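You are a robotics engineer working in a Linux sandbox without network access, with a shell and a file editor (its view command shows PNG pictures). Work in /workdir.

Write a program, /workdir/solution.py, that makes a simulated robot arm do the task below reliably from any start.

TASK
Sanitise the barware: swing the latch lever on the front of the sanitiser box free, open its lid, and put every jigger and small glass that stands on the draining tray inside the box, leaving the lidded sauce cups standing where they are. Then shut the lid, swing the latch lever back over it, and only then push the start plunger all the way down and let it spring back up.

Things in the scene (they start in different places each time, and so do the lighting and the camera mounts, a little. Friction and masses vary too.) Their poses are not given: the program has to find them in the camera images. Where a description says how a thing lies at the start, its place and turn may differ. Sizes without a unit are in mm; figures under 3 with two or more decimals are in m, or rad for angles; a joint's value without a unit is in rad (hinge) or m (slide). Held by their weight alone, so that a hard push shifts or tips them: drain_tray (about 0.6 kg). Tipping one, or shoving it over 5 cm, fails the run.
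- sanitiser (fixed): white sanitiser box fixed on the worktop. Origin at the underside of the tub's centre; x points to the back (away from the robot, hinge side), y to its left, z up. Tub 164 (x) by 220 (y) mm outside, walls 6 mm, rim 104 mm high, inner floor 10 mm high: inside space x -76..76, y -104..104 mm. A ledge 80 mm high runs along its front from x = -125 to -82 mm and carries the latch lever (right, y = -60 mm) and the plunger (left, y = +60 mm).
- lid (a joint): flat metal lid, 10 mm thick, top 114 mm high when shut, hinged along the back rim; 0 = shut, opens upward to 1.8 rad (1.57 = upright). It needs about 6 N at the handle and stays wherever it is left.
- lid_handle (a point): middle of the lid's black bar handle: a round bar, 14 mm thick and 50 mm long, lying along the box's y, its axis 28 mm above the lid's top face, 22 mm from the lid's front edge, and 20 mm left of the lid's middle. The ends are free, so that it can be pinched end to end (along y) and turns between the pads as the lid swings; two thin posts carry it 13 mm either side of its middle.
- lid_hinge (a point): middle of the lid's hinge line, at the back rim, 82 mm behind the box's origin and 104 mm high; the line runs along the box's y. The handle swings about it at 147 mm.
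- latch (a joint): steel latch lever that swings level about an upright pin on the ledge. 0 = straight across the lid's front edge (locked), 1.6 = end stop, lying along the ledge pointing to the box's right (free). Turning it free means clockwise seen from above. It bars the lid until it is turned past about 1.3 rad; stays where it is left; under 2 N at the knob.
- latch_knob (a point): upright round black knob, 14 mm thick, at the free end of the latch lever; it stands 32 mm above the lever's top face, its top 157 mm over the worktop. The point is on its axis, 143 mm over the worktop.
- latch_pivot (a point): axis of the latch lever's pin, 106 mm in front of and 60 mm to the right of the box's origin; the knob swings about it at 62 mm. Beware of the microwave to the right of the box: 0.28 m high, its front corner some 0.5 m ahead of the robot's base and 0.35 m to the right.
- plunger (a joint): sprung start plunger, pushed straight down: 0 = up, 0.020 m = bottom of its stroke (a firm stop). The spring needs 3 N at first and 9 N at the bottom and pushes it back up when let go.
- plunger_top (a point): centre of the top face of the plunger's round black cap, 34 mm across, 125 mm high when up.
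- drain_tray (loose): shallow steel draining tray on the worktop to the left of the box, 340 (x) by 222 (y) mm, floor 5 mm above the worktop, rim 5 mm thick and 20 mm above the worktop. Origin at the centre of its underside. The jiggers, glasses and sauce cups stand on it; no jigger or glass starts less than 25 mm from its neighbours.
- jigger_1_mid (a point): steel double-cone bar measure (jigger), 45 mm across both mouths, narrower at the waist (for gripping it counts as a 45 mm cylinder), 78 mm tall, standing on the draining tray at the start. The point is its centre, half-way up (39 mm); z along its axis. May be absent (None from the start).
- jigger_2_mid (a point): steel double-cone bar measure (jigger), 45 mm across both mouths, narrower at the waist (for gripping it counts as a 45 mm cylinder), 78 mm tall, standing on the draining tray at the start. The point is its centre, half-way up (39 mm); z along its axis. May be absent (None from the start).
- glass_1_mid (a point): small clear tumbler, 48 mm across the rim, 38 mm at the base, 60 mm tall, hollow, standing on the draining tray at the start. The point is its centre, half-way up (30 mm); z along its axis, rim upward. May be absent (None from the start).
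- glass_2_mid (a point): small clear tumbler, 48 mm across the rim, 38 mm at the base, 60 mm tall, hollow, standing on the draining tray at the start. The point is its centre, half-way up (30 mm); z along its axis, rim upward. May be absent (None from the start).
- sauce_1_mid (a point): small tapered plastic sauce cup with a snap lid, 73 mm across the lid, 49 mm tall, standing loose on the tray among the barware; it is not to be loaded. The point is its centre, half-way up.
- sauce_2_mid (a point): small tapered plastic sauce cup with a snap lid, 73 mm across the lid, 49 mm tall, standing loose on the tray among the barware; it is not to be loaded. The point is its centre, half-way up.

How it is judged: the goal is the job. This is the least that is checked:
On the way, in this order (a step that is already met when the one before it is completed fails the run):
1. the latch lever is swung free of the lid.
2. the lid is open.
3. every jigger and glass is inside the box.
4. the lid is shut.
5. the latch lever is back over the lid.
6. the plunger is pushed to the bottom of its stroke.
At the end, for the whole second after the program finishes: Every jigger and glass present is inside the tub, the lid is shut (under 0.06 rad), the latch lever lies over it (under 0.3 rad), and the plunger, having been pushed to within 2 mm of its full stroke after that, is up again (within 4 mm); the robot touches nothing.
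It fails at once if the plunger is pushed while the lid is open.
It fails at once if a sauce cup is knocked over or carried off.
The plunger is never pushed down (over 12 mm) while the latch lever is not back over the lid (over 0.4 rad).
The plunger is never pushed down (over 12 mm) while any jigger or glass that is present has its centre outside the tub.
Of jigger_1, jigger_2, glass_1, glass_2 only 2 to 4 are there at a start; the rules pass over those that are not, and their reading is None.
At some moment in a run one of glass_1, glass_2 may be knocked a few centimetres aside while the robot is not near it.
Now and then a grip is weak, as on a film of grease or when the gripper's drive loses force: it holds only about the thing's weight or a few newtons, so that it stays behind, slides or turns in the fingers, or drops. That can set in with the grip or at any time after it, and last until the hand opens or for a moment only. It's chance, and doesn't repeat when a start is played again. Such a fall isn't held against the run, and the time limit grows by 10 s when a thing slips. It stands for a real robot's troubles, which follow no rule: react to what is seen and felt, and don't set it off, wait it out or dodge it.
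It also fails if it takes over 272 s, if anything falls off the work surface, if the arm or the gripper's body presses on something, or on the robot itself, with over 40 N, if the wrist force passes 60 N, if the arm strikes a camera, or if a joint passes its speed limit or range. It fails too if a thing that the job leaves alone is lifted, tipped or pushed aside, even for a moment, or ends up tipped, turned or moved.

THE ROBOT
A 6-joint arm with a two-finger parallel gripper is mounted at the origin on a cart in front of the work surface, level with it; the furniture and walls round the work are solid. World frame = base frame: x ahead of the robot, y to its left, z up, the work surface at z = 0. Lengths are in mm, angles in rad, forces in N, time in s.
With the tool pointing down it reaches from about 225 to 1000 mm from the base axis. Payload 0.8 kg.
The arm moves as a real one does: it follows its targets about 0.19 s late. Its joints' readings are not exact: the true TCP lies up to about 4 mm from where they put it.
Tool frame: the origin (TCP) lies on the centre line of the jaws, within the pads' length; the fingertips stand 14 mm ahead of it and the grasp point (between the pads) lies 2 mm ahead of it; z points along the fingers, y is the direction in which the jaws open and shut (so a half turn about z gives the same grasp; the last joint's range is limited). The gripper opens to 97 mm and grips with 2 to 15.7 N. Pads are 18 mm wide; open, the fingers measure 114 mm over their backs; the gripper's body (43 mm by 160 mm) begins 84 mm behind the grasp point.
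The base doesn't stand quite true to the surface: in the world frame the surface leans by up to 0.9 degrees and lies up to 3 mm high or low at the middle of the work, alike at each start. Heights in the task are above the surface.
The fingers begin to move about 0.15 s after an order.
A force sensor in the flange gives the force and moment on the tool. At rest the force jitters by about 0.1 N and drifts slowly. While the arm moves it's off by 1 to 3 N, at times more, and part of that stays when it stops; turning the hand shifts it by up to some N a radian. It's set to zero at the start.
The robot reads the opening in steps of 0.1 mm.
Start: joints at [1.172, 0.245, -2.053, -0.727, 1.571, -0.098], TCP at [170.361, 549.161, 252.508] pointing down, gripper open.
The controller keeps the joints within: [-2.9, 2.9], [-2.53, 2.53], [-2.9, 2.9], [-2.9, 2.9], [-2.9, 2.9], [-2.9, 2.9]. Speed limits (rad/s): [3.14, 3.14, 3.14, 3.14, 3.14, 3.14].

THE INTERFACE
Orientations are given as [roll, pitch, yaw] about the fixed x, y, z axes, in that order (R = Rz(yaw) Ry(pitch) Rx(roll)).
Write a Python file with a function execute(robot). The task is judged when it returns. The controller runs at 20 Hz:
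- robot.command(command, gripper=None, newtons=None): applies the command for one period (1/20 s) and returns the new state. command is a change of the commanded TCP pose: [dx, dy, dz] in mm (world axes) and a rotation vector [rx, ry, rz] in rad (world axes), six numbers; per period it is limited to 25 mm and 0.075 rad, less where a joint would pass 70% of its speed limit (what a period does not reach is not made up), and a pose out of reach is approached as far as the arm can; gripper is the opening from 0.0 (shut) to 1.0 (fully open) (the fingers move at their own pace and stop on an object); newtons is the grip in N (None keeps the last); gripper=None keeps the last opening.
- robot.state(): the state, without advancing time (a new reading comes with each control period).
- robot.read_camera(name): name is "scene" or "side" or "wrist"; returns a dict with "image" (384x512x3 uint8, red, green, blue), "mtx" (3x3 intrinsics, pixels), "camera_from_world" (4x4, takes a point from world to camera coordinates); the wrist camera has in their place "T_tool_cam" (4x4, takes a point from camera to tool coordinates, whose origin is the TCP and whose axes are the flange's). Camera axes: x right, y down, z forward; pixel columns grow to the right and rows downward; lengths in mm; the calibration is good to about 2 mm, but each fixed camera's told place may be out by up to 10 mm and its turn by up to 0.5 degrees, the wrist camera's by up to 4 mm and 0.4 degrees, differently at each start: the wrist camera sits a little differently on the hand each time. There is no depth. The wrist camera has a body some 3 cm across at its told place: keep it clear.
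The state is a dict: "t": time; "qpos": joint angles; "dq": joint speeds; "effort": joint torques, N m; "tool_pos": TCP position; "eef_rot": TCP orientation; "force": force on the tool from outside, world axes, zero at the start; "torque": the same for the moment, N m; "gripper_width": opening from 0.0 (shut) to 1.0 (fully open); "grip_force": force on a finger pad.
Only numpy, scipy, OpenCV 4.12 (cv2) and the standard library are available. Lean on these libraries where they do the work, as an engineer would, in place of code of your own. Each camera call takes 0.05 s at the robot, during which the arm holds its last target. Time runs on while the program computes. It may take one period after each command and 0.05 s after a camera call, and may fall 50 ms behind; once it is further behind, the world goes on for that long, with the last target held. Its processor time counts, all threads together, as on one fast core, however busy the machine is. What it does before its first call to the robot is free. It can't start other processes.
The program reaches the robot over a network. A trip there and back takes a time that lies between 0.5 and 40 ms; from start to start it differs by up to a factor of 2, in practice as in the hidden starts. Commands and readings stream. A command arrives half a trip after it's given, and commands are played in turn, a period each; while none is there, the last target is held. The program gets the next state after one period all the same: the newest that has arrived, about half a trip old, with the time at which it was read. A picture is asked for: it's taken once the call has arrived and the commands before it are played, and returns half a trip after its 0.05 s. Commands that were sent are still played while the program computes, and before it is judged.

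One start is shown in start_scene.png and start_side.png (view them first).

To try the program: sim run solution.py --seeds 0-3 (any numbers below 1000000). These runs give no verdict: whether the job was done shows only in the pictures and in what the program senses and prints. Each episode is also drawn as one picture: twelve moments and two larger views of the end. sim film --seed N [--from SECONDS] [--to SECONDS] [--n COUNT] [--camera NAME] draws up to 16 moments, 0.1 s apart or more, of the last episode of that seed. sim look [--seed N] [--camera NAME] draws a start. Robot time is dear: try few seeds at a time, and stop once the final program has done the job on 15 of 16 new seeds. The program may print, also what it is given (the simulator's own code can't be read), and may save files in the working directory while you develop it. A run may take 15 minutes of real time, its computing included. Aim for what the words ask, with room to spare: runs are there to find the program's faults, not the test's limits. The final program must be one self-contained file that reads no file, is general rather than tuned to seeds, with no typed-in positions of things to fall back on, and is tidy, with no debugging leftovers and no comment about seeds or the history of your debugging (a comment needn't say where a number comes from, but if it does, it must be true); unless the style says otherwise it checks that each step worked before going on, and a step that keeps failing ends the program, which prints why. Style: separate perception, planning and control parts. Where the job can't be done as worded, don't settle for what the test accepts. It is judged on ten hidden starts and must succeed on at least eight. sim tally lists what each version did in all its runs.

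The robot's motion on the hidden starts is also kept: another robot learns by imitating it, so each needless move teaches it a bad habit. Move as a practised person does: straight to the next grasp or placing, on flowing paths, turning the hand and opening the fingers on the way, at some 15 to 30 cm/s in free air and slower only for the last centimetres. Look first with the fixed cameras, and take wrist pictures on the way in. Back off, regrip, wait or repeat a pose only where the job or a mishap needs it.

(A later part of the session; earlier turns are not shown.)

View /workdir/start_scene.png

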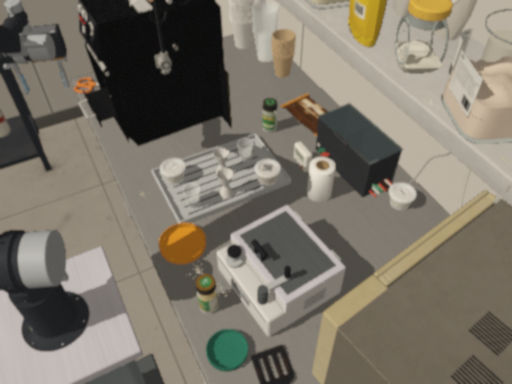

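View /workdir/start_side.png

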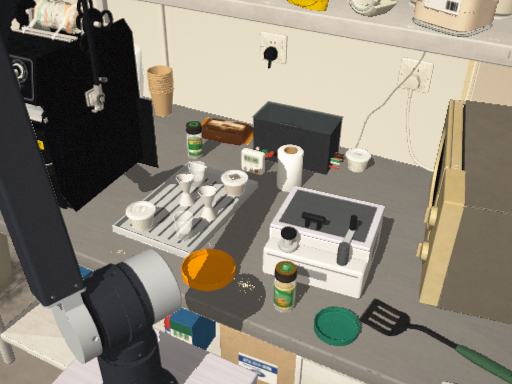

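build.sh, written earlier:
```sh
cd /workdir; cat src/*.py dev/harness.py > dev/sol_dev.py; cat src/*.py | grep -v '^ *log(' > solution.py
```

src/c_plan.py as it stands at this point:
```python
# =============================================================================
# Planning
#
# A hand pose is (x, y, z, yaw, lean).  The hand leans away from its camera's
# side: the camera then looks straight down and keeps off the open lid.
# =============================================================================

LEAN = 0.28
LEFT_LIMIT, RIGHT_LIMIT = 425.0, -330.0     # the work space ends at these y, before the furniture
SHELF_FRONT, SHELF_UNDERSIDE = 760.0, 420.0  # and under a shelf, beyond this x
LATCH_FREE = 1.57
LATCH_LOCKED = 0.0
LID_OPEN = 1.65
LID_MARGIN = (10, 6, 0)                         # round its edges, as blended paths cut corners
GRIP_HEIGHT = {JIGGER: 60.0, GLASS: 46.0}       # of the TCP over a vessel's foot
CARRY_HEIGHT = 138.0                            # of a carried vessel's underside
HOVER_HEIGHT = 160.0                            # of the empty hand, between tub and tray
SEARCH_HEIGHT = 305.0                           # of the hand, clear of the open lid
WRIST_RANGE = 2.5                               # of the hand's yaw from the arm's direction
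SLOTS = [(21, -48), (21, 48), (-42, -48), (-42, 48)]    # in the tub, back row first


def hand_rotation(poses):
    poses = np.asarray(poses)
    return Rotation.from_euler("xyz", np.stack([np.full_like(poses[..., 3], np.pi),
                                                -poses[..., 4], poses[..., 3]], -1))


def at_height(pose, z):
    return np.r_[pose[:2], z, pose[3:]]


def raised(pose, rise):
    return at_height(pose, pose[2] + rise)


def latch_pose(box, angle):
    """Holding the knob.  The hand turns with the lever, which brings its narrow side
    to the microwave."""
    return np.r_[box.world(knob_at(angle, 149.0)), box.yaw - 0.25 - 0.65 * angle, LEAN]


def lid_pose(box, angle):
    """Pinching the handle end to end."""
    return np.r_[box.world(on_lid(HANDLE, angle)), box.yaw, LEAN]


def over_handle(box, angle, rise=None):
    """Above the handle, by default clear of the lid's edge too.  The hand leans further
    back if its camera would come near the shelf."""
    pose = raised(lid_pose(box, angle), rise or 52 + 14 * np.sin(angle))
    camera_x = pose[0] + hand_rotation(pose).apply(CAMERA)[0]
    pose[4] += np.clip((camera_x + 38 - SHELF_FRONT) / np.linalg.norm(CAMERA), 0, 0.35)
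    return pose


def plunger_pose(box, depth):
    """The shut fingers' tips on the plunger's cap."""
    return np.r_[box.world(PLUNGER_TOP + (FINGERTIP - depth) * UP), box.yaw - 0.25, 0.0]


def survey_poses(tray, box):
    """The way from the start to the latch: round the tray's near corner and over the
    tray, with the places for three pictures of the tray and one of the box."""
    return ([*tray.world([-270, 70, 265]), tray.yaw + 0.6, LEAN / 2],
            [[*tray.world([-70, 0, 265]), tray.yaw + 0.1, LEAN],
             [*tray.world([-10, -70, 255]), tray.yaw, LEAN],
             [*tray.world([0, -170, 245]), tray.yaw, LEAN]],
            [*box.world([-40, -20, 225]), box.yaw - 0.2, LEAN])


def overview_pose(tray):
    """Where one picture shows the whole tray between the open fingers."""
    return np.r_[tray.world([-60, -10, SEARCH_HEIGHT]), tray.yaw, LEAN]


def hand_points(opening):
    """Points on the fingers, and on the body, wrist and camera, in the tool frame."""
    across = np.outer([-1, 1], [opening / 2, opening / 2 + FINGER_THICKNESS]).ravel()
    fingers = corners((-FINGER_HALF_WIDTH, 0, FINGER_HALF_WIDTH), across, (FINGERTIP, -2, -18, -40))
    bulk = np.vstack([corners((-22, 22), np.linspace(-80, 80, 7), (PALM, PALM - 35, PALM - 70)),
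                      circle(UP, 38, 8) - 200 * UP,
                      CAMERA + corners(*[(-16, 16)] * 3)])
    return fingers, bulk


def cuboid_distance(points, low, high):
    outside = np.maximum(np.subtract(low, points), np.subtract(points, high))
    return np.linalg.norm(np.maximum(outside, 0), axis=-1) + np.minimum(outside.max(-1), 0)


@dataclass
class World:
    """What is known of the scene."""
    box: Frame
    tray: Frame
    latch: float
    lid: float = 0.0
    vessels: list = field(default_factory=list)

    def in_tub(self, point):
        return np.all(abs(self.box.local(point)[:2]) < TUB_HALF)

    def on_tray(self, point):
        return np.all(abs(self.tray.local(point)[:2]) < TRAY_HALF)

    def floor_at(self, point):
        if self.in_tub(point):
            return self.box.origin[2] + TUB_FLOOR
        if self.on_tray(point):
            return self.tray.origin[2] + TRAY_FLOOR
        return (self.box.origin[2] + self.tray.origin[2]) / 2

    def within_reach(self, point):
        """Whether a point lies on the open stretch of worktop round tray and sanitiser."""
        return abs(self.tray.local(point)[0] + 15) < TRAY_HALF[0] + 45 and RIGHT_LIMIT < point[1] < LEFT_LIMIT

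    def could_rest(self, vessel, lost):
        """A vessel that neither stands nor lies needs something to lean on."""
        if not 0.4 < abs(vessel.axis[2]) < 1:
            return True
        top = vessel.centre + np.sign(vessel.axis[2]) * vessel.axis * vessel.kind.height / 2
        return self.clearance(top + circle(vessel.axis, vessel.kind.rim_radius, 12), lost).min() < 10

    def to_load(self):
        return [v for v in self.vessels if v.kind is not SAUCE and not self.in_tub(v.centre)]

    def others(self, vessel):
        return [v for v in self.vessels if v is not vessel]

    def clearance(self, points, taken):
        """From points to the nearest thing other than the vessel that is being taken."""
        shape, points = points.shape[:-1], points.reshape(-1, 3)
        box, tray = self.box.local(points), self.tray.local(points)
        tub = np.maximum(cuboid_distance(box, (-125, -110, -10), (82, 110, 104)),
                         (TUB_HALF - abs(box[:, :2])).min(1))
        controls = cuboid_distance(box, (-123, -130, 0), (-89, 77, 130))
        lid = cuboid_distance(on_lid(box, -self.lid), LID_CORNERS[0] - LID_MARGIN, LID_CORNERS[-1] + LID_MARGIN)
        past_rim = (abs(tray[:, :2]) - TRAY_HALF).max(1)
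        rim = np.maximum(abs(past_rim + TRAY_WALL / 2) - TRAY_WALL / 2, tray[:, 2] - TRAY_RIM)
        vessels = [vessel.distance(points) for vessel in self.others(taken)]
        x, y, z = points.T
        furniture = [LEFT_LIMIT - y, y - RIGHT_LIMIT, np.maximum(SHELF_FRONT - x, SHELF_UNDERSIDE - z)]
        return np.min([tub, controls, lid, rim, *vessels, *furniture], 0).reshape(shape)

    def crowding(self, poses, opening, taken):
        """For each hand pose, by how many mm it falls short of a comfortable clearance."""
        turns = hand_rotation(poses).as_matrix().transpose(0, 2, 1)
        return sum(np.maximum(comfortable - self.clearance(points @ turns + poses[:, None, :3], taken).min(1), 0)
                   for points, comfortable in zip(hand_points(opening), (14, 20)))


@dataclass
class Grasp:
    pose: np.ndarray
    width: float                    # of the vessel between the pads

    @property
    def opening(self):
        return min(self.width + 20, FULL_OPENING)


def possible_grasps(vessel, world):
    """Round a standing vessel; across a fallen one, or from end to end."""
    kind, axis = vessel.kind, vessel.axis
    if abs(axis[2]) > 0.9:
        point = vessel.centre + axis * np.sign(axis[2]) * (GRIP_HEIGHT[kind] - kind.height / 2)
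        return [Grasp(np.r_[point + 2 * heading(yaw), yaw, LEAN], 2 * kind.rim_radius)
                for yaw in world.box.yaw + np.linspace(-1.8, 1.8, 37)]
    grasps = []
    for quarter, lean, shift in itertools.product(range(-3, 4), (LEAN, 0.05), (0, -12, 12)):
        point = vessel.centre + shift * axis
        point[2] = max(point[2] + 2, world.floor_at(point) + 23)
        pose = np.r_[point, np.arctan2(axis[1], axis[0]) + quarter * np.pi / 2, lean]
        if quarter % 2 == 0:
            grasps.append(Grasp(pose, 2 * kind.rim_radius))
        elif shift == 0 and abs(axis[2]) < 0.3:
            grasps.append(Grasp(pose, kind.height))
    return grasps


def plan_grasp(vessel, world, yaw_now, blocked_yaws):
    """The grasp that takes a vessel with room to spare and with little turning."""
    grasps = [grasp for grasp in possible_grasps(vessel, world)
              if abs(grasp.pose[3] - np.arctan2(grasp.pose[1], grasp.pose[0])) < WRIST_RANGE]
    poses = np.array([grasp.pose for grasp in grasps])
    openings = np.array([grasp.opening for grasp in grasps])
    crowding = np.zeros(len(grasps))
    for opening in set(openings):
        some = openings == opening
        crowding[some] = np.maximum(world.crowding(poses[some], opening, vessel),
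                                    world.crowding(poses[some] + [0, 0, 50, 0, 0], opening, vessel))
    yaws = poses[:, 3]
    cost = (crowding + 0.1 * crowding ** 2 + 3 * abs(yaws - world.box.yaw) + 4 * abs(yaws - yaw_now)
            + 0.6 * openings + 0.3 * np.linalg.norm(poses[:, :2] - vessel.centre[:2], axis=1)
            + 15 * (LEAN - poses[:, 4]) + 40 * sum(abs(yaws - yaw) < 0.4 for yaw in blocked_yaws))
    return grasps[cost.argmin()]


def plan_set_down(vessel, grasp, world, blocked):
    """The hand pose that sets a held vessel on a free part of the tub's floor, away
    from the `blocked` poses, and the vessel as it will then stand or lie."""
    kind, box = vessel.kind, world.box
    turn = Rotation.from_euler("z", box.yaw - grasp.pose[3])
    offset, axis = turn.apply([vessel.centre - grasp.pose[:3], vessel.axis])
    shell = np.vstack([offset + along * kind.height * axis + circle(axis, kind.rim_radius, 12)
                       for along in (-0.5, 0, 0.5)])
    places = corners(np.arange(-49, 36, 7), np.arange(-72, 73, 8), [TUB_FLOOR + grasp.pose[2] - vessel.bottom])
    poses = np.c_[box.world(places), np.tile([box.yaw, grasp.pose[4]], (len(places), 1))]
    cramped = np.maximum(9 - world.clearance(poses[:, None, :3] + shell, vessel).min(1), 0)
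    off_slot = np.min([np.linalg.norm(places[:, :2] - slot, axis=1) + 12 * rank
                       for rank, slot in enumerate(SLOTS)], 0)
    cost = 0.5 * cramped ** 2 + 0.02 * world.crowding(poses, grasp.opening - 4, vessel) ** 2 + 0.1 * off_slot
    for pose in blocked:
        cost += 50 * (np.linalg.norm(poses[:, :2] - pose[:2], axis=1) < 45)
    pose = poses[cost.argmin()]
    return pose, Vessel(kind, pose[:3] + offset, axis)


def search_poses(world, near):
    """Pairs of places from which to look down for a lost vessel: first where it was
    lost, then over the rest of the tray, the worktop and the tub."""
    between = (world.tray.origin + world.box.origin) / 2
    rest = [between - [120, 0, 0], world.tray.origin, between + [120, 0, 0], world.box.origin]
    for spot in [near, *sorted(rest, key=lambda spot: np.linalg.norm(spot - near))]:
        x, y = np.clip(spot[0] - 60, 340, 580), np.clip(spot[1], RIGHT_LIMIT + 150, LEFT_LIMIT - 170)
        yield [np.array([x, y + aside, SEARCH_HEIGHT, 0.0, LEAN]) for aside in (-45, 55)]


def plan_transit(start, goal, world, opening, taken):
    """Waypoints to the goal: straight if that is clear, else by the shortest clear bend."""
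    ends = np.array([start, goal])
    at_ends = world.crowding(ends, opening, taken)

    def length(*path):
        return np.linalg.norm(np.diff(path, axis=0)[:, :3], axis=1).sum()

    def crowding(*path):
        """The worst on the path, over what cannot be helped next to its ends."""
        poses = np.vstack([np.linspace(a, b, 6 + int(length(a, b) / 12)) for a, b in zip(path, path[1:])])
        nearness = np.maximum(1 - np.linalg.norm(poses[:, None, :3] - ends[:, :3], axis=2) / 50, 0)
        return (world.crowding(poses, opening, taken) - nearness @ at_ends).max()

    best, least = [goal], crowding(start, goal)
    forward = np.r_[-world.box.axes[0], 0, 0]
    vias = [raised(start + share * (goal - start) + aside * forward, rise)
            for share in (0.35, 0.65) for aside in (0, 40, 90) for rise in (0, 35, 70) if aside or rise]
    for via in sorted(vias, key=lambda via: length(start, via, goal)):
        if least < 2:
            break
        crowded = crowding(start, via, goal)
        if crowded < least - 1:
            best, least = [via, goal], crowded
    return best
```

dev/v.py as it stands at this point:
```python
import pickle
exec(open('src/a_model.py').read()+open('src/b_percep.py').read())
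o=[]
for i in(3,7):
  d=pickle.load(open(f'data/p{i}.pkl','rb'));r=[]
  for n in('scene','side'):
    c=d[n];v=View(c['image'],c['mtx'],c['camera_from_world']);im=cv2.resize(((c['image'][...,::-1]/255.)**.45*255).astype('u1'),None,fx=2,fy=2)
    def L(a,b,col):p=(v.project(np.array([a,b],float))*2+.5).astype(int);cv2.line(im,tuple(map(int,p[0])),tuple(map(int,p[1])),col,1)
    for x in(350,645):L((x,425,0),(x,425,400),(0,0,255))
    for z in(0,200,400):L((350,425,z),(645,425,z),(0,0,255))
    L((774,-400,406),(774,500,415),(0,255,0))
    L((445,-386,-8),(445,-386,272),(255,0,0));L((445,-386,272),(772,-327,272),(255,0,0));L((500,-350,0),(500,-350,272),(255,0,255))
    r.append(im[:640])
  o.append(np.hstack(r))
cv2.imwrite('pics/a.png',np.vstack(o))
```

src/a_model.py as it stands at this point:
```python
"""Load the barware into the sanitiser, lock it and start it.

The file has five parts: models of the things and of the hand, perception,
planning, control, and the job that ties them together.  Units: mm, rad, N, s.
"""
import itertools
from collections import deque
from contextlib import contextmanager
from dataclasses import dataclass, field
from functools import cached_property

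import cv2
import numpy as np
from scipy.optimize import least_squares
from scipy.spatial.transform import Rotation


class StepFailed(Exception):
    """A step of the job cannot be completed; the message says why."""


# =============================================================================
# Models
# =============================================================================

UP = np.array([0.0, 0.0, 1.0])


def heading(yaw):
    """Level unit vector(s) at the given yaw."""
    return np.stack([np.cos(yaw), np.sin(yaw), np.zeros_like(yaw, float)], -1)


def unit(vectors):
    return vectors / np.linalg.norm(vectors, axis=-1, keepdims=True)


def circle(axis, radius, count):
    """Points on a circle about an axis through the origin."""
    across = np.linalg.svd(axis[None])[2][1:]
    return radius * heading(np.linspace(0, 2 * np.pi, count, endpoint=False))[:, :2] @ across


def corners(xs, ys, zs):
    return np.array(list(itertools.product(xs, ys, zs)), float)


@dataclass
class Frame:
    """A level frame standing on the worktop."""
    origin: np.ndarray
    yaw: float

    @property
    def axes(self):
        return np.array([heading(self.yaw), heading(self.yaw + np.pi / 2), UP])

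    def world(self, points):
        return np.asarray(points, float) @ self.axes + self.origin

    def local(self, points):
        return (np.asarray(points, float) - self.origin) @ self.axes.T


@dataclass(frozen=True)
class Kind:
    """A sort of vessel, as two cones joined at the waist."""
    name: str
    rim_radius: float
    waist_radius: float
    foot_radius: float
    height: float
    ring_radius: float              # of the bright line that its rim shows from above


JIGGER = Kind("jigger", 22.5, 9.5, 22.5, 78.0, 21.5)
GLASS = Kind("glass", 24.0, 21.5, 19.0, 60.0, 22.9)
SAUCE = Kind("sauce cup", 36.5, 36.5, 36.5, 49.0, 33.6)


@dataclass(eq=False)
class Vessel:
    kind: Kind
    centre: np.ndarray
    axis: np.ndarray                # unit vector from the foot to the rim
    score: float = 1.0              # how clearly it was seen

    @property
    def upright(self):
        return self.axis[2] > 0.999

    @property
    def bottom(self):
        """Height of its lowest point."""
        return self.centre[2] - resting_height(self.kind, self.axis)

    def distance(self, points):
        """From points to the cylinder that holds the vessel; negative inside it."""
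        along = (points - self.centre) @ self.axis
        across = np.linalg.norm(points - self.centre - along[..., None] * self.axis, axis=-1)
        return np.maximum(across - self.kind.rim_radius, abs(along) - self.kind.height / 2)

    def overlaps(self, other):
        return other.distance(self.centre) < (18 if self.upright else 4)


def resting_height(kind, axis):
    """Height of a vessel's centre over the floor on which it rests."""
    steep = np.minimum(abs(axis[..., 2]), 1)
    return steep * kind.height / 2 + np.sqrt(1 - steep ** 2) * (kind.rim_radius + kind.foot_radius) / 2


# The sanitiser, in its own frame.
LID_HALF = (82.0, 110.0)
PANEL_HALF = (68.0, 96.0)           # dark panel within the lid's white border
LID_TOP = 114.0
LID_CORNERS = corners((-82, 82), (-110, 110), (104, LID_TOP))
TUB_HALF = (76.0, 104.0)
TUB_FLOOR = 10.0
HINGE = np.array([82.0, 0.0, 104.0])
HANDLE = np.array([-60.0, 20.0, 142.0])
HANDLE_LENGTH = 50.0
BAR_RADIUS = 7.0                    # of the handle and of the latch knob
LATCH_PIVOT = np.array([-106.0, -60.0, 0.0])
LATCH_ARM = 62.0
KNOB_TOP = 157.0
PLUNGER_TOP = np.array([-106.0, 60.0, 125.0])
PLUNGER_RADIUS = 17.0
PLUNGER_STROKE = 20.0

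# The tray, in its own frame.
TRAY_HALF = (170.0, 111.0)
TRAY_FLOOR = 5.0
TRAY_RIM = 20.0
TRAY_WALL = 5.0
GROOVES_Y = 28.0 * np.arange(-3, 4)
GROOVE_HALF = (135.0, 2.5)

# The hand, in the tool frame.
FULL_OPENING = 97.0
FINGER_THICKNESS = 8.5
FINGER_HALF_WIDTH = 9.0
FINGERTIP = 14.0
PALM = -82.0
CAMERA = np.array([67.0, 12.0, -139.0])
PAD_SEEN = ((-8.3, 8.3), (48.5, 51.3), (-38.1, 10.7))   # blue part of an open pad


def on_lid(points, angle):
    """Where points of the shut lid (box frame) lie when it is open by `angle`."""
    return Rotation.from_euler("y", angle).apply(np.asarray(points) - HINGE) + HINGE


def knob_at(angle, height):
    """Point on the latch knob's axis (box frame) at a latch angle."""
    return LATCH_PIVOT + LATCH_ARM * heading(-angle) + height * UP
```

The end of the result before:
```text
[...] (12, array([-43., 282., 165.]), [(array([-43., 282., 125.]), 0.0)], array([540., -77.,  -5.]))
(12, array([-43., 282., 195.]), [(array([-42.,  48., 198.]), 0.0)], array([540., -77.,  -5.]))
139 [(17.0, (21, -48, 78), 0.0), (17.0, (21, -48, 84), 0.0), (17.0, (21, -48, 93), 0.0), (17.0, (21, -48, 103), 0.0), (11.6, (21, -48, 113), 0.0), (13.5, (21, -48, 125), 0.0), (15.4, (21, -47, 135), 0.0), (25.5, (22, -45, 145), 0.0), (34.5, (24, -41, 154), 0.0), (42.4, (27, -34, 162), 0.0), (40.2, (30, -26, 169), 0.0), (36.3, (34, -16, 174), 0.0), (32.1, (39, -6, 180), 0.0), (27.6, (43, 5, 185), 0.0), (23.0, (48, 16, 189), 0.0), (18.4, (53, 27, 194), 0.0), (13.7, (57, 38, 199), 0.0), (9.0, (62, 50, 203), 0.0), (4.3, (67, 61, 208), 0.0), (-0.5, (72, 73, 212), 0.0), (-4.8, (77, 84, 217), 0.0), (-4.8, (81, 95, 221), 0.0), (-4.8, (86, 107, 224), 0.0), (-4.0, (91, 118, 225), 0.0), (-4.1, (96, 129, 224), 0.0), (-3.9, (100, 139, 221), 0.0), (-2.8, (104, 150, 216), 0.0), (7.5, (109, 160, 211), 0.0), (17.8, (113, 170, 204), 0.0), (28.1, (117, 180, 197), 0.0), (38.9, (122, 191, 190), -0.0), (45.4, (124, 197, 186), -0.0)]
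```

```bash
cd /workdir; python3 - <<E
import re
p='src/c_plan.py';s=open(p).read()
s=s.replace("""for share in (0.35, 0.65) for aside in (0, 40, 90) for rise in (0, 35, 70) if aside or rise]""","""for share in (0.05, 0.35, 0.65, 0.95) for aside in (0, 40, 90) for rise in (0, 35, 70) if aside or rise]""")
s=s.replace("""LEFT_LIMIT, RIGHT_LIMIT = 425.0, -330.0     # the work space ends at these y, before the furniture
SHELF_FRONT, SHELF_UNDERSIDE = 760.0, 420.0  # and""","""LEFT_LIMIT, RIGHT_LIMIT = 425.0, -330.0         # the work space ends at these y, before the furniture,
SHELF_FRONT, SHELF_UNDERSIDE = 760.0, 420.0     # and""")
open(p,'w').write(s)
p='src/a_model.py';s=open(p).read();s=s.replace("PLUNGER_RADIUS = 17.0\n","");open(p,'w').write(s)
E
grep -n PLUNGER_RADIUS src/*; for i in 1 2 3 4 5 6; do python3 dev/fake.py $i > /tmp/o$i & done; wait; cat /tmp/o[1-6]
```

```text
load fingers [(9.9, (61, 147, 213), -0.0), (10.1, (-42, -48, 113), -0.0), (10.1, (-42, -48, 113), 0.0), (10.1, (-42, -48, 113), -0.0)]
load bulk [(5.2, (131, 20, 271), 0.0), (6.6, (131, 20, 271), -0.0), (7.5, (131, 20, 271), 0.0), (8.0, (131, 20, 270), -0.0)]
item [(5.9, (13, 429, 71), 0.0), (6.1, (-35, 48, 59), 0.0), (6.2, (-35, 48, 59), 0.0), (6.3, (-35, -48, 59), -0.0)]
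toLid fingers [(11.2, (123, 20, 257), 0.0), (11.2, (123, 20, 257), -0.0), (11.5, (-42, 48, 125), -0.0), (11.5, (-42, 48, 125), 0.0)]
toLid bulk [(-0.7, (123, 20, 251), 0.0), (-0.7, (123, 20, 251), -0.0), (1.5, (123, 20, 250), -0.0), (2.5, (123, 20, 250), -0.0)]
transit time max 0.14279460906982422 bent 0.11875 slow 0.03958333333333333
load fingers [(10.1, (-42, -48, 113), 0.0), (10.1, (-42, -48, 113), -0.0), (10.1, (-42, -48, 113), -0.0), (10.1, (-42, -48, 113), 0.0)]
load bulk [(5.2, (131, 20, 271), -0.0), (6.5, (131, 20, 270), 0.0), (7.4, (131, 20, 270), 0.0), (7.7, (131, 20, 270), 0.0)]
item [(6.4, (-119, 97, 182), -0.0), (6.6, (-93, 96, 183), 0.0), (6.8, (-111, 95, 183), 0.1), (6.8, (-35, -40, 59), 0.0)]
toLid fingers [(10.9, (123, 20, 258), -0.0), (11.5, (-42, 48, 125), 0.0), (11.5, (-42, 48, 125), -0.0), (11.5, (-42, 48, 125), -0.0)]
toLid bulk [(-0.9, (123, 20, 252), -0.0), (-0.5, (123, 20, 251), 0.0), (-0.5, (123, 20, 251), -0.0), (-0.5, (123, 20, 251), 0.0)]
transit time max 0.15405559539794922 bent 0.11666666666666667 slow 0.04583333333333333
load fingers [(10.1, (-42, -48, 113), 0.0), (10.1, (-42, -48, 113), 0.0), (10.1, (-42, -48, 113), -0.0), (10.1, (-42, -48, 113), 0.0)]
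load bulk [(5.2, (131, 20, 271), -0.0), (5.2, (131, 20, 271), 0.0), (6.6, (131, 20, 270), -0.0), (6.6, (131, 20, 271), 0.0)]
item [(5.6, (175, 353, 71), 0.0), (6.1, (106, 423, 71), -0.0), (6.2, (-35, -48, 59), -0.0), (6.2, (-35, 48, 59), -0.0)]
toLid fingers [(10.9, (123, 20, 258), -0.0), (11.2, (123, 20, 257), 0.0), (11.4, (123, 20, 257), -0.0), (11.5, (-42, 48, 125), 0.0)]
toLid bulk [(-1.7, (123, 20, 252), -0.0), (-0.7, (123, 20, 251), 0.0), (-0.5, (123, 20, 251), -0.0), (-0.5, (123, 20, 251), 0.0)]
transit time max 0.1519172191619873 bent 0.12916666666666668 slow 0.0375
load fingers [(10.1, (-42, -48, 113), -0.0), (10.1, (-42, -48, 113), 0.0), (10.1, (-42, -48, 113), -0.0), (10.1, (-42, -48, 113), 0.0)]
load bulk [(6.4, (131, 20, 270), -0.0), (6.5, (131, 20, 271), 0.0), (6.6, (131, 20, 270), -0.0), (6.7, (131, 20, 271), -0.0)]
item [(6.1, (-35, 48, 59), 0.0), (6.3, (-35, -48, 59), -0.0), (6.3, (-35, -48, 59), 0.0), (6.4, (-35, -48, 59), -0.0)]
toLid fingers [(11.3, (123, 20, 257), -0.0), (11.4, (123, 20, 257), -0.0), (11.5, (-42, 48, 125), 0.0), (11.5, (-42, 48, 125), 0.0)]
toLid bulk [(-0.6, (123, 20, 251), -0.0), (-0.6, (123, 20, 251), -0.0), (-0.3, (123, 20, 251), -0.0), (1.2, (123, 20, 250), 0.0)]
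transit time max 0.19965219497680664 bent 0.13333333333333333 slow 0.03333333333333333
load fingers [(10.1, (-42, -48, 113), 0.0), (10.1, (-42, -48, 113), -0.0), (10.1, (-42, -48, 113), -0.0), (10.1, (-42, -48, 113), -0.0)]
load bulk [(5.2, (131, 20, 271), 0.0), (7.9, (131, 20, 272), 0.0), (8.4, (131, 20, 272), 0.0), (10.2, (-35, -48, 56), -0.0)]
item [(6.1, (-35, -48, 59), 0.0), (6.3, (-35, -48, 59), -0.0), (6.3, (-35, 48, 59), -0.0), (6.3, (-35, 48, 59), -0.0)]
toLid fingers [(11.2, (123, 20, 257), -0.0), (11.5, (-42, 48, 125), -0.0), (11.5, (-42, 48, 125), 0.0), (11.5, (-42, 48, 125), 0.0)]
toLid bulk [(-0.7, (123, 20, 251), -0.0), (1.4, (123, 20, 250), 0.0), (1.5, (123, 20, 250), -0.0), (5.3, (123, 20, 250), 0.0)]
transit time max 0.20760536193847656 bent 0.12708333333333333 slow 0.05625
load fingers [(10.1, (-42, -48, 113), -0.0), (10.1, (-42, -48, 113), 0.0), (10.1, (-42, -48, 113), 0.0), (10.1, (-42, -48, 113), -0.0)]
load bulk [(5.2, (131, 20, 271), 0.0), (6.8, (131, 20, 271), 0.0), (6.9, (131, 20, 271), 0.0), (7.0, (131, 20, 271), 0.0)]
item [(6.2, (-35, 48, 59), -0.0), (6.2, (-35, 48, 59), 0.0), (6.3, (-35, -48, 59), -0.0), (6.4, (-127, 89, 182), -0.0)]
toLid fingers [(11.2, (123, 20, 257), -0.0), (11.4, (123, 20, 257), 0.0), (11.5, (-42, 48, 125), 0.0), (11.5, (-42, 48, 125), 0.0)]
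toLid bulk [(-0.7, (123, 20, 251), -0.0), (-0.6, (123, 20, 251), 0.0), (-0.5, (123, 20, 251), 0.0), (1.3, (123, 20, 250), 0.0)]
transit time max 0.21129679679870605 bent 0.11875 slow 0.03958333333333333
```

```bash
cd /workdir; sh dev/build.sh; grep -n "log(\|dump\|seed\|pickle" solution.py; python3 -m pyflakes solution.py 2>&1 | head; sed -n '/^# Perception/,/^# Planning/p' solution.py
```

```text
171:        self.grey = np.log(grey + 40)
# Perception
# =============================================================================

class View:
    """A calibrated picture in log brightness; NaN wherever nothing is seen."""

    def __init__(self, image, mtx, camera_from_world):
        self.image = image
        self.focal = mtx[0, 0]
        self.matrix = mtx @ camera_from_world[:3]
        self.eye = np.linalg.inv(camera_from_world)[:3, 3]
        grey = cv2.cvtColor(image.astype(np.float32), cv2.COLOR_RGB2GRAY)
        self.grey = np.log(grey + 40)

    def project(self, points):
        uvw = points @ self.matrix[:, :3].T + self.matrix[:, 3]
        return uvw[..., :2] / uvw[..., 2:]

    def point_at(self, pixel, height):
        """The world point at this height that is seen at a pixel."""
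        ray = np.linalg.solve(self.matrix[:, :3], [*pixel, 1.0])
        return self.eye + ray * (height - self.eye[2]) / ray[2]

    @cached_property
    def edges(self):
        return edge_maps(self)

    @cached_property
    def in_sight(self):
        return np.pad(cv2.erode(np.uint8(np.isfinite(self.grey)), np.ones((7, 7))), 2 * TILE)

    def hide(self, points):
        """Blank out the convex body spanned by world points."""
        hull = cv2.convexHull(np.round(self.project(points)).astype(np.int32))
        cv2.fillConvexPoly(self.grey, hull, float("nan"))

    def sample(self, points):
        """Brightness at an (n, m, 3) array of world points."""
        return cv2.remap(self.grey, self.project(points).astype(np.float32), None,
                         cv2.INTER_LINEAR, borderValue=float("nan"))

    def flatten(self, grid, height):
        """The picture as it lies on a level plane, `height` above the grid."""
        return cv2.warpPerspective(self.grey, self.matrix @ grid.matrix(height), grid.size,
                                   flags=cv2.INTER_LINEAR | cv2.WARP_INVERSE_MAP,
                                   borderValue=float("nan"))


class Grid:
    """Square cells centred on a frame: columns along its x, rows along its y."""

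    def __init__(self, frame, half, step):
        self.frame, self.step = frame, step
        self.middle = np.round(np.asarray(half) / step).astype(int)
        self.size = tuple(int(n) for n in 2 * self.middle + 1)

    def matrix(self, height):
        """4x3 map from (column, row, 1) to homogeneous world coordinates."""
        corner = self.frame.world([*(-self.middle * self.step), height])
        return np.vstack([np.c_[self.frame.axes[:2].T * self.step, corner], [0, 0, 1]])

    def point(self, cell, height):
        return self.matrix(height)[:3] @ [*cell, 1]


def calibrate_wrist_camera(shot):
    """Correct the told T_tool_cam so that the open hand's pads fall where they are seen."""
    told = shot["T_tool_cam"]
    red, _, blue = cv2.split(shot["image"].astype(np.float32))
    blueness = cv2.GaussianBlur((blue - red) / (blue + red + 30), (0, 0), 0.8)
    mask = (blueness > np.percentile(blueness, [50, 99]).mean()).astype(np.uint8)
    mask = cv2.morphologyEx(mask, cv2.MORPH_OPEN, np.ones((3, 3)))
    view = View(shot["image"], shot["mtx"], np.linalg.inv(told))
    directions = heading(np.linspace(0, 2 * np.pi, 24, endpoint=False))[:, :2].T
    pads = [corners(*PAD_SEEN) * [1, side, 1] for side in (-1, 1)]
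    extents = []
    for pad in pads:
        near = np.zeros_like(mask)
        cv2.fillConvexPoly(near, cv2.convexHull(view.project(pad).astype(np.int32)), 1)
        near = cv2.dilate(near, np.ones((35, 35)))
        count, labels, stats, _ = cv2.connectedComponentsWithStats(mask & near)
        if count < 2:
            return told
        pixels = np.argwhere(labels == 1 + stats[1:, cv2.CC_STAT_AREA].argmax())[:, ::-1]
        extents.append((pixels @ directions).max(0))

    def misfit(shift):
        return np.ravel([(view.project(pad - shift) @ directions).max(0) - extent
                         for pad, extent in zip(pads, extents)])

    shift = least_squares(misfit, np.zeros(3), loss="soft_l1").x
    corrected = told.copy()
    corrected[:3, 3] += shift
    return corrected if np.linalg.norm(shift) < 9 else told


# --- Box and tray ------------------------------------------------------------

def rectangle_edges(half, height, brighter, y=0.0, spacing=7.0):
    """Points round a level rectangle, with normals towards the brighter side
    (`brighter` is +1 for outside, -1 for inside), as rows of six numbers."""
    rows = []
    for side in (-1, 1):
        rows += [(side * half[0], y + v, height, side * brighter, 0, 0)
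                 for v in np.arange(2.5 - half[1], half[1] - 2, spacing)]
        rows += [(u, y + side * half[1], height, 0, side * brighter, 0)
                 for u in np.arange(2.5 - half[0], half[0] - 2, spacing)]
    return np.array(rows)


LID_EDGES = np.vstack([rectangle_edges(PANEL_HALF, LID_TOP, 1),
                       rectangle_edges(LID_HALF, LID_TOP, -1, spacing=14.0)])
TRAY_EDGES = np.vstack([rectangle_edges(np.subtract(TRAY_HALF, TRAY_WALL), TRAY_RIM, 1, spacing=5.0)]
                       + [rectangle_edges(GROOVE_HALF, TRAY_FLOOR, 1, y, 25.0) for y in GROOVES_Y])


def lid_pattern(x, y):
    return (abs(x) > PANEL_HALF[0]) | (abs(y) > PANEL_HALF[1])


def tray_pattern(x, y):
    groove = (abs(y[..., None] - GROOVES_Y).min(-1) < GROOVE_HALF[1]) & (abs(x) < GROOVE_HALF[0])
    return ~groove


def find_pattern(views, pattern, half, height, step, yaws, slack, detail=None):
    """Rough frame of a level bright-and-dark pattern anywhere on the worktop, by
    correlation in the fixed views, which may disagree by `slack` cells.  `detail` keeps
    only marks finer than that size."""
    fine = np.meshgrid(*(np.arange(-h + 0.5, h) for h in half))
    template = cv2.resize(pattern(*fine).astype(np.float32), None, fx=1 / step, fy=1 / step,
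                          interpolation=cv2.INTER_AREA)
    best_score, best = -1.0, None
    for yaw in yaws:
        grid = Grid(Frame(np.array([550.0, 0.0, 0.0]), yaw), (340, 520), step)
        score = 0
        for view in views:
            flat = np.nan_to_num(view.flatten(grid, height), nan=5.0)
            if detail:
                flat = np.clip(flat - cv2.GaussianBlur(flat, (0, 0), detail / step), -0.06, 0.03)
            match = cv2.matchTemplate(flat, template, cv2.TM_CCOEFF_NORMED)
            score = score + cv2.blur(cv2.dilate(match, np.ones((slack, slack))), (slack, slack)) / len(views)
        _, peak, _, cell = cv2.minMaxLoc(score)
        if peak > best_score:
            centre = np.add(cell, (np.array(template.shape[::-1]) - 1) / 2)
            best_score, best = peak, Frame(grid.point(centre, 0), yaw)
    return best, best_score


def spot_box(views):
    return find_pattern(views, lid_pattern, LID_HALF, LID_TOP, 6, np.linspace(-0.56, 0.56, 15), 5)


def spot_tray(views):
    return find_pattern(views, tray_pattern, (160, 104), TRAY_FLOOR, 4, np.linspace(-0.24, 0.24, 13), 5, 6)


def edge_rises(view, edges, frame, offsets):
    """Lines across the edges, and the rise in log brightness over 2 mm along them."""
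    span = round(2 / (offsets[1] - offsets[0]))
    lines = frame.world(edges[:, None, :3] + offsets[:, None] * edges[:, None, 3:])
    profile = view.sample(lines)
    return lines[:, span // 2:-span // 2], np.nan_to_num(profile[:, span:] - profile[:, :-span])


def slide_frame(views, edges, frame, reach):
    """Shift and turn a rough frame to where most of its edges vote for."""
    best_votes, best = -np.inf, frame
    for turn in np.linspace(-0.075, 0.075, 7):
        turned = Frame(frame.origin, frame.yaw + turn)
        rise = sum(edge_rises(view, edges, turned, np.arange(-reach - 1.0, reach + 2))[1].clip(-0.1, 0.1)
                   for view in views)
        votes = [rise[normal > 0].sum(0) + rise[normal < 0].sum(0)[::-1] for normal in edges.T[3:5]]
        votes = cv2.blur(np.array(votes), (3, 1))
        if votes.max(1).sum() > best_votes:
            best_votes = votes.max(1).sum()
            best = Frame(turned.world([*(votes.argmax(1) - reach), 0]), turned.yaw)
    return best


def fit_frame(views, edges, frame):
    """Refine a frame by pulling its model's edges onto those in the pictures.
    Returns it with the share of the edges that then agree."""
    for reach in (6.0, 2.5):
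        found = []
        for view in views:
            lines, rise = edge_rises(view, edges, frame, np.arange(-reach - 1, reach + 1.1, 0.25))
            seen = rise.max(1) > 0.04
            lines, rise = lines[seen], rise[seen]
            points = lines[np.arange(len(lines)), rise.argmax(1)]
            pixels = view.project(points)
            tangent = view.project(points + np.cross(edges[seen, 3:], UP) @ frame.axes) - pixels
            found.append((view, edges[seen, :3], pixels, unit(tangent[:, ::-1] * [1, -1])))
        if sum(len(model) for _, model, _, _ in found) < 20:
            return frame, 0.0

        def misfit(pose):
            trial = Frame(pose[:3], pose[3])
            return np.concatenate([((view.project(trial.world(model)) - pixels) * normal).sum(1)
                                   for view, model, pixels, normal in found])

        fit = least_squares(misfit, [*frame.origin, frame.yaw], x_scale=[1, 1, 1, 0.01],
                            loss="cauchy", f_scale=reach / 3, max_nfev=8)
        frame = Frame(fit.x[:3], fit.x[3])
    return frame, np.sum(abs(fit.fun) < 2) / (len(edges) * len(views))


# --- Latch and lid -----------------------------------------------------------

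def black_bar_score(view, ends):
    """How well a black round bar between two world points matches the picture."""
    axis = unit(ends[1] - ends[0])
    ring = circle(axis, BAR_RADIUS, 16)
    pixels = view.project(np.vstack([ends[0] + ring, ends[1] + ring])).astype(np.float32)
    hull = cv2.convexHull(pixels)[:, 0]
    hull = np.vstack([hull, hull[:1]])
    walked = np.r_[0, np.cumsum(np.linalg.norm(np.diff(hull, axis=0), axis=1))]
    stops = np.linspace(0, walked[-1], 32, endpoint=False)
    outline = np.c_[np.interp(stops, walked, hull[:, 0]), np.interp(stops, walked, hull[:, 1])]
    outward = unit((np.roll(outline, -1, 0) - np.roll(outline, 1, 0))[:, ::-1] * [1, -1])
    outward *= max(1.5, 1.8 * view.focal / np.linalg.norm(ends[0] - view.eye))
    slack = corners((-1, 0, 1), (-1, 0, 1), [0])[:, None, :2] * np.linalg.norm(outward[0])
    inside, outside = (cv2.remap(view.grey, np.float32(outline + slack + side), None, cv2.INTER_LINEAR,
                                 borderValue=float("nan")) for side in (-outward, outward))
    blackness = np.clip((4.8 - inside) / 0.35, 0, 1)
    return np.nansum(blackness * np.clip((outside - inside) / 0.2, -0.3, 1), axis=1).max() / len(stops)


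def best_angle(views, angles, bar_at):
    """The joint angle at which the black bar `bar_at(angle)` is seen, and its score."""
    scores = np.array([np.mean([black_bar_score(view, bar) for view in views])
                       for bar in map(bar_at, angles)])
    top = (scores > scores.max() - 0.08) & (abs(angles - angles[scores.argmax()]) < 0.2)
    return angles[top].mean(), scores.max()


def measure_latch(views, box):
    return best_angle(views, np.arange(-0.12, 1.74, 0.03),
                      lambda a: box.world([knob_at(a, KNOB_TOP - 32), knob_at(a, KNOB_TOP)]))


def measure_lid(views, box):
    bar = HANDLE + np.outer([-0.5, 0.5], [0, HANDLE_LENGTH, 0])
    return best_angle(views, np.arange(-0.06, 1.86, 0.02), lambda a: box.world(on_lid(bar, a)))


# --- Standing vessels --------------------------------------------------------

RING_SAMPLES = 40
TINT_WEIGHT = 0.13          # most that its tint adds to a jigger's score, or takes from it


def ring_evidence(view, grid, radius, height):
    """For a level ring over each cell: how much of it shows, as a bright line or a
    step in brightness (0..1), and how much of it is in sight (0..1)."""
    radius = radius / grid.step
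    margin = int(radius) + 2
    wide = Grid(grid.frame, (grid.middle + margin) * grid.step, grid.step)
    flat = cv2.GaussianBlur(view.flatten(wide, height), (5, 5), 0.7)
    slopes = [cv2.Sobel(flat, -1, *order) for order in ((1, 0), (0, 1), (2, 0), (1, 1), (0, 2))]
    visible = np.isfinite(sum(slopes)).astype(np.float32)
    x, y, xx, xy, yy = (cv2.patchNaNs(slope, 0) * visible for slope in slopes)
    columns, rows = grid.size
    shown, in_sight = np.zeros((2, rows, columns), np.float32)
    for angle in np.linspace(0, np.pi, RING_SAMPLES // 2, endpoint=False):
        c, s = float(np.cos(angle)), float(np.sin(angle))
        across = c * c * xx + 2 * c * s * xy + s * s * yy
        askew = c * s * (yy - xx) + (c * c - s * s) * xy
        line = np.clip((-across - 2 * abs(askew)) / 0.05, 0, 1)
        step = np.clip((abs(c * x + s * y) - 3 * abs(c * y - s * x)) / 0.12, 0, 0.8)
        edge = np.maximum(line, step)
        for side in (-radius, radius):
            left, top = margin + round(side * c), margin + round(side * s)
            shown += edge[top:top + rows, left:left + columns]
            in_sight += visible[top:top + rows, left:left + columns]
    return shown / RING_SAMPLES, in_sight / RING_SAMPLES


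def warmth(views, points):
    """How much redder than blue the pictures are at world points."""
    colours = np.vstack([cv2.remap(view.image, np.float32(view.project(points[None])), None, cv2.INTER_LINEAR)
                         [np.isfinite(view.sample(points[None]))] for view in views])
    red, _, blue = colours.sum(0, float)
    return (red - blue) / (red + blue + 1)


def find_standing(views, grid, kind, least_score, least_sight):
    """Places where a vessel of this kind stands on the grid's plane.  The score is the share
    of its rim in sight that shows; with under `least_sight` rims in sight, it is lower."""
    shown, in_sight = np.sum([ring_evidence(view, grid, kind.ring_radius, kind.height) for view in views], 0)
    score = cv2.GaussianBlur(shown / np.maximum(in_sight, least_sight), (3, 3), 0.7)
    peaks = (score > least_score) & (score == cv2.dilate(score, np.ones((15, 15))))
    return [Vessel(kind, grid.point((column, row), kind.height / 2), UP, score[row, column])
            for row, column in np.argwhere(peaks)]


def find_on_tray(views, tray, kinds, least_score, known=()):
    """Vessels that stand on the tray, other than the known ones; best first.  A jigger is
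    told from a glass by the height of its rim and by being warmer in tint than the tray."""
    floor = Frame(tray.world(TRAY_FLOOR * UP), tray.yaw)
    grid = Grid(floor, np.subtract(TRAY_HALF, 18), 1.25)
    candidates = []
    for kind in kinds:
        candidates += find_standing(views, grid, kind, least_score - TINT_WEIGHT, 0.78 + 0.12 * len(views))
    if JIGGER in kinds:
        patch = corners(np.linspace(-1, 1, 13), np.linspace(-1, 1, 13), [0])
        neutral = warmth(views, floor.world(patch * [150, 95, 0]))
        for jigger in (vessel for vessel in candidates if vessel.kind is JIGGER):
            tint = warmth(views, jigger.centre + JIGGER.height / 2 * UP + 12 * patch) - neutral
            jigger.score += np.clip(8 * (tint - 0.02), -TINT_WEIGHT, TINT_WEIGHT)
    return distinct([vessel for vessel in candidates if vessel.score > least_score], known)


def distinct(candidates, known):
    """The best of the candidates that have room beside each other and the known vessels."""
    found = []
    for vessel in sorted(candidates, key=lambda v: -v.score):
        if not any(vessel.overlaps(other) for other in [*known, *found]):
            found.append(vessel)
    return found


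# --- Fallen vessels ----------------------------------------------------------

EDGE_BINS = 16
TILE = 64


def edge_maps(view):
    """For each direction of an edge's normal, where the picture has such an edge (0..1)."""
    smooth = cv2.GaussianBlur(view.grey, (5, 5), 0.8)
    x, y = (cv2.patchNaNs(cv2.Sobel(smooth, -1, *order), 0) for order in ((1, 0), (0, 1)))
    scale = 1 / (cv2.magnitude(x, y) + 0.04)
    maps = []
    for angle in np.linspace(0, np.pi, EDGE_BINS, endpoint=False):
        c, s = float(np.cos(angle)), float(np.sin(angle))
        edge = np.maximum(abs(c * x + s * y) - 2 * abs(c * y - s * x), 0) * scale
        maps.append(cv2.blur(cv2.dilate(edge, np.ones((3, 3))) + edge, (3, 3)) / 2)
    return np.pad(maps, ((0, 0), (2 * TILE, 2 * TILE), (2 * TILE, 2 * TILE)))


def mute_surroundings(view, box, lid_angle, tray):
    """Blank out coloured and black things and the sanitiser's ledge and lid, and play down
    the straight edges of tub and tray, so that none of them is taken for a vessel."""
    white = np.median(view.image[::8, ::8], (0, 1))
    colours = cv2.blur(view.image, (5, 5)) * (white.mean() / white)
    foreign = (np.ptp(colours, axis=2) > 0.3 * colours.max(2) + 4) | (colours.max(2) < 24)
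    view.grey[cv2.dilate(np.uint8(foreign), np.ones((5, 5))) > 0] = np.nan
    view.hide(box.world(corners((-125, -82), (-110, 110), (0, 80))))
    view.hide(box.world(PLUNGER_TOP + corners((-19, 19), (-19, 19), (-45, 0))))
    view.hide(box.world(on_lid(LID_CORNERS, lid_angle)))
    lines = [(box, corners((-x, x), (-y, y), (low, 104))) for (x, y), low in ((TUB_HALF, TUB_FLOOR), (LID_HALF, 0))]
    lines += [(box, corners((-45, 45), [110], [z])) for z in range(30, 80, 8)]      # the vent's slots
    lines += [(tray, corners((-x, x), (-y, y), (TRAY_FLOOR, TRAY_RIM)))
              for x, y in (TRAY_HALF, np.subtract(TRAY_HALF, TRAY_WALL))]
    lines += [(tray, corners((-1, 1), (-1, 1), [1]) * [*GROOVE_HALF, TRAY_FLOOR] + [0, y, 0]) for y in GROOVES_Y]
    ceiling = np.ones_like(view.edges)
    for frame, points in lines:
        for a, b in itertools.combinations(points, 2):
            if np.count_nonzero(a - b) == 1:
                first, last = np.round(view.project(frame.world([a, b]))).astype(int) + 2 * TILE
                for near in edge_bin(last - first) + np.arange(-2, 3):
                    cv2.line(ceiling[near % EDGE_BINS], first.tolist(), last.tolist(), 0.3, 5)
    np.minimum(view.edges, ceiling, out=view.edges)


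def edge_bin(tangents):
    return np.round(np.arctan2(-tangents[..., 0], tangents[..., 1]) * EDGE_BINS / np.pi).astype(int) % EDGE_BINS


def outlines(view, kind, centres, axes):
    """The outlines of a vessel in n poses, as indices into the edge maps (bin, row,
    column) and a flag for the points that face the camera, each of shape (n, points)."""
    sight = unit(view.eye - centres)
    steep = (sight * axes).sum(1, keepdims=True)
    front = unit(sight - steep * axes + 1e-9)
    basis = np.stack([front, np.cross(axes, front), axes], 1)
    slope = steep / np.sqrt(np.maximum(1 - steep ** 2, 1e-6))
    half, around = kind.height / 2, np.linspace(0, 2 * np.pi, 24, endpoint=False)
    points, tangents, flags = [], [], []
    for end, radius in ((-half, kind.foot_radius), (half, kind.rim_radius)):
        limb = (radius - kind.waist_radius) / end * slope       # cosine of the cone's limb
        points.append(np.tile(radius * heading(around) + end * UP, (len(axes), 1, 1)))
        tangents.append(np.tile(heading(around + np.pi / 2), (len(axes), 1, 1)))
        flags.append((end * slope > 0.3 * half) | (np.cos(around) > limb))
        for side in (-1, 1):
            outward = heading(side * np.arccos(limb.clip(-1, 1)))
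            wall = (radius - kind.waist_radius) * outward + end * UP
            points.append(kind.waist_radius * outward + np.linspace(0.1, 0.9, 7)[:, None] * wall)
            tangents.append(np.repeat(unit(wall), 7, 1))
            flags.append(np.repeat(abs(limb) < 1, 7, 1))
    points, tangents, flags = (np.concatenate(part, 1) for part in (points, tangents, flags))
    behind = np.sign(slope) * half - points[..., 2]
    covered = np.hypot(points[..., 0] * slope + behind, points[..., 1] * slope) < kind.rim_radius * abs(slope)
    faint = (kind is GLASS) & (abs(axes[:, 2:]) == 1)       # the lower end of a standing glass
    flags &= ~(covered | faint) | (abs(behind) < 1)
    points = points @ basis + centres[:, None]
    pixels = view.project(points)
    bins = edge_bin(view.project(points + tangents @ basis) - pixels)
    cells = np.round(pixels).astype(int).clip(-TILE, np.add(view.grey.shape[::-1], TILE)) + 2 * TILE
    return bins, cells[..., 1], cells[..., 0], flags


def sweep_for_vessel(view, kind, floor_at):
    """Rough candidates for a vessel in any attitude, anywhere in a picture."""
    lying = heading(np.arange(0, np.pi if kind is JIGGER else 2 * np.pi, np.pi / 16))
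    leaning = unit(heading(np.arange(0, 2 * np.pi, np.pi / 6)) + 1.3 * UP)
    axes = np.vstack([[UP] if kind is JIGGER else [UP, -UP], lying, leaning])
    shifted = np.lib.stride_tricks.sliding_window_view(view.edges, (TILE, TILE), (1, 2))[..., ::2, ::2]
    candidates = []
    for row, column in itertools.product(*(range(TILE // 2, n, TILE) for n in view.grey.shape)):
        heights = floor_at(view.point_at((column, row), 25.0)) + resting_height(kind, axes)
        centres = view.point_at((column, row), heights[:, None])
        for axis, height, bins, rows, columns, flags in zip(axes, heights, *outlines(view, kind, centres, axes)):
            scores = shifted[bins[flags], rows[flags] - TILE // 2, columns[flags] - TILE // 2].mean(0)
            _, score, _, cell = cv2.minMaxLoc(scores)
            if score > 0.25:
                pixel = np.array([column, row]) - TILE // 2 + 2 * np.array(cell)
                candidates.append(Vessel(kind, view.point_at(pixel, height), axis, score))
    return candidates


def outline_scores(views, kind, centres, axes):
    """How much of a vessel's outline shows in each pose; little sight scores low."""
    shown = in_sight = 0
    for view in views:
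        bins, rows, columns, flags = outlines(view, kind, centres, axes)
        shown = shown + (view.edges[bins, rows, columns] * flags).sum(1) / flags.sum(1)
        in_sight = in_sight + (view.in_sight[rows, columns] * flags).sum(1) / flags.sum(1)
    return shown / np.maximum(in_sight, 0.35 + 0.45 * len(views))


def fit_vessel(views, vessel, spread, floor_at):
    """The pose near a vessel's, within about `spread` (mm in x, y, z, then the axis's
    change), whose outline best matches the pictures: a shrinking random search."""
    random = np.random.default_rng(0)
    pose = np.r_[vessel.centre, vessel.axis]
    for shrink in (1, 0.8, 0.6, 0.45, 0.3, 0.2):
        trials = pose + np.vstack([np.zeros(6), random.normal(size=(80, 6))]) * spread * shrink
        centres, axes = trials[:, :3], unit(trials[:, 3:])
        resting = floor_at(pose[:3]) + resting_height(vessel.kind, axes)
        centres[:, 2] = centres[:, 2].clip(resting - 4, resting + 8)
        scores = outline_scores(views, vessel.kind, centres, axes)
        pose = np.r_[centres[scores.argmax()], axes[scores.argmax()]]
    axis = np.sign(pose[5]) * UP if abs(pose[5]) > 0.97 else pose[3:]
    return Vessel(vessel.kind, pose[:3], axis, scores.max())


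class Changes:
    """Where the fixed cameras' pictures differ from those at the start."""

    def __init__(self, before, now, box, lid_angle):
        self.views, self.shares = now, []
        for old, new in zip(before, now):
            difference = cv2.GaussianBlur(new.grey - old.grey, (0, 0), 1.0)
            changed = abs(difference - np.median(difference)) > 0.05
            new.hide(box.world(corners((-125, 82), (-110, 110), (0, 104))))
            new.hide(box.world(on_lid(LID_CORNERS, lid_angle)))
            self.shares.append(cv2.blur(np.float32(changed | np.isnan(new.grey)), (15, 15)))

    def possible_at(self, point):
        """False if a camera has a clear view of the point, and nothing new is there."""
        for view, share in zip(self.views, self.shares):
            if cv2.getRectSubPix(share, (1, 1), tuple(view.project(point)))[0, 0] < 0.15:
                return False
        return True


def find_lost(lost, kinds, near, views, changes, world, tried):
    """Leads on a lost vessel.  A lead's score is that of its outline, less something for
    being far from `near`, of another kind, unsupported, at a place already `tried`, or in
    the tub, where no grasp will confirm it."""
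    def possible(lead):
        return world.within_reach(lead.centre) and (world.on_tray(lead.centre) or changes.possible_at(lead.centre))

    for view in views:
        for other in world.others(lost):
            if other.upright and track(view, other, world.floor_at, reach=22):
                view.hide(other.centre + other.kind.height / 2 * UP + circle(UP, other.kind.rim_radius, 16))
        mute_surroundings(view, world.box, world.lid, world.tray)
    leads = []
    for view, kind in itertools.product(views, kinds):
        candidates = filter(possible, sweep_for_vessel(view, kind, world.floor_at))
        for rough in distinct(candidates, world.others(lost))[:10]:
            tip = 0.0 if abs(rough.axis[2]) == 1 else 0.1
            lead = fit_vessel(views, rough, [2.5, 2.5, 3, tip, tip, 1.5 * tip], world.floor_at)
            lead.score -= (0.0006 * np.clip(np.linalg.norm((lead.centre - near)[:2]) - 140, 0, 200)
                           + 0.08 * (kind is not lost.kind) + 0.15 * (not world.could_rest(lead, lost))
                           + 0.04 * world.in_tub(lead.centre)
                           + 0.06 * sum(np.linalg.norm(lead.centre - place) < 20 for place in tried))
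            leads.append(lead)
    return distinct(filter(possible, leads), world.others(lost))


def track(view, vessel, floor_at, reach=10):
    """Update a vessel's pose from a closer picture; False if it is not there."""
    if vessel.upright:
        grid = Grid(Frame(np.r_[vessel.centre[:2], vessel.bottom], 0.0), (reach, reach), 1.0)
        found = distinct(find_standing([view], grid, vessel.kind, 0.55, 0.65), ())
    else:
        tip = 0.0 if abs(vessel.axis[2]) == 1 else 0.06
        fit = fit_vessel([view], vessel, [3, 3, 0.5, tip, tip, 0], floor_at)
        found = [fit] if fit.score > 0.33 else []
    if found:
        vessel.centre, vessel.axis, vessel.score = found[0].centre, found[0].axis, found[0].score
    return bool(found)


# =============================================================================
# Planning
```

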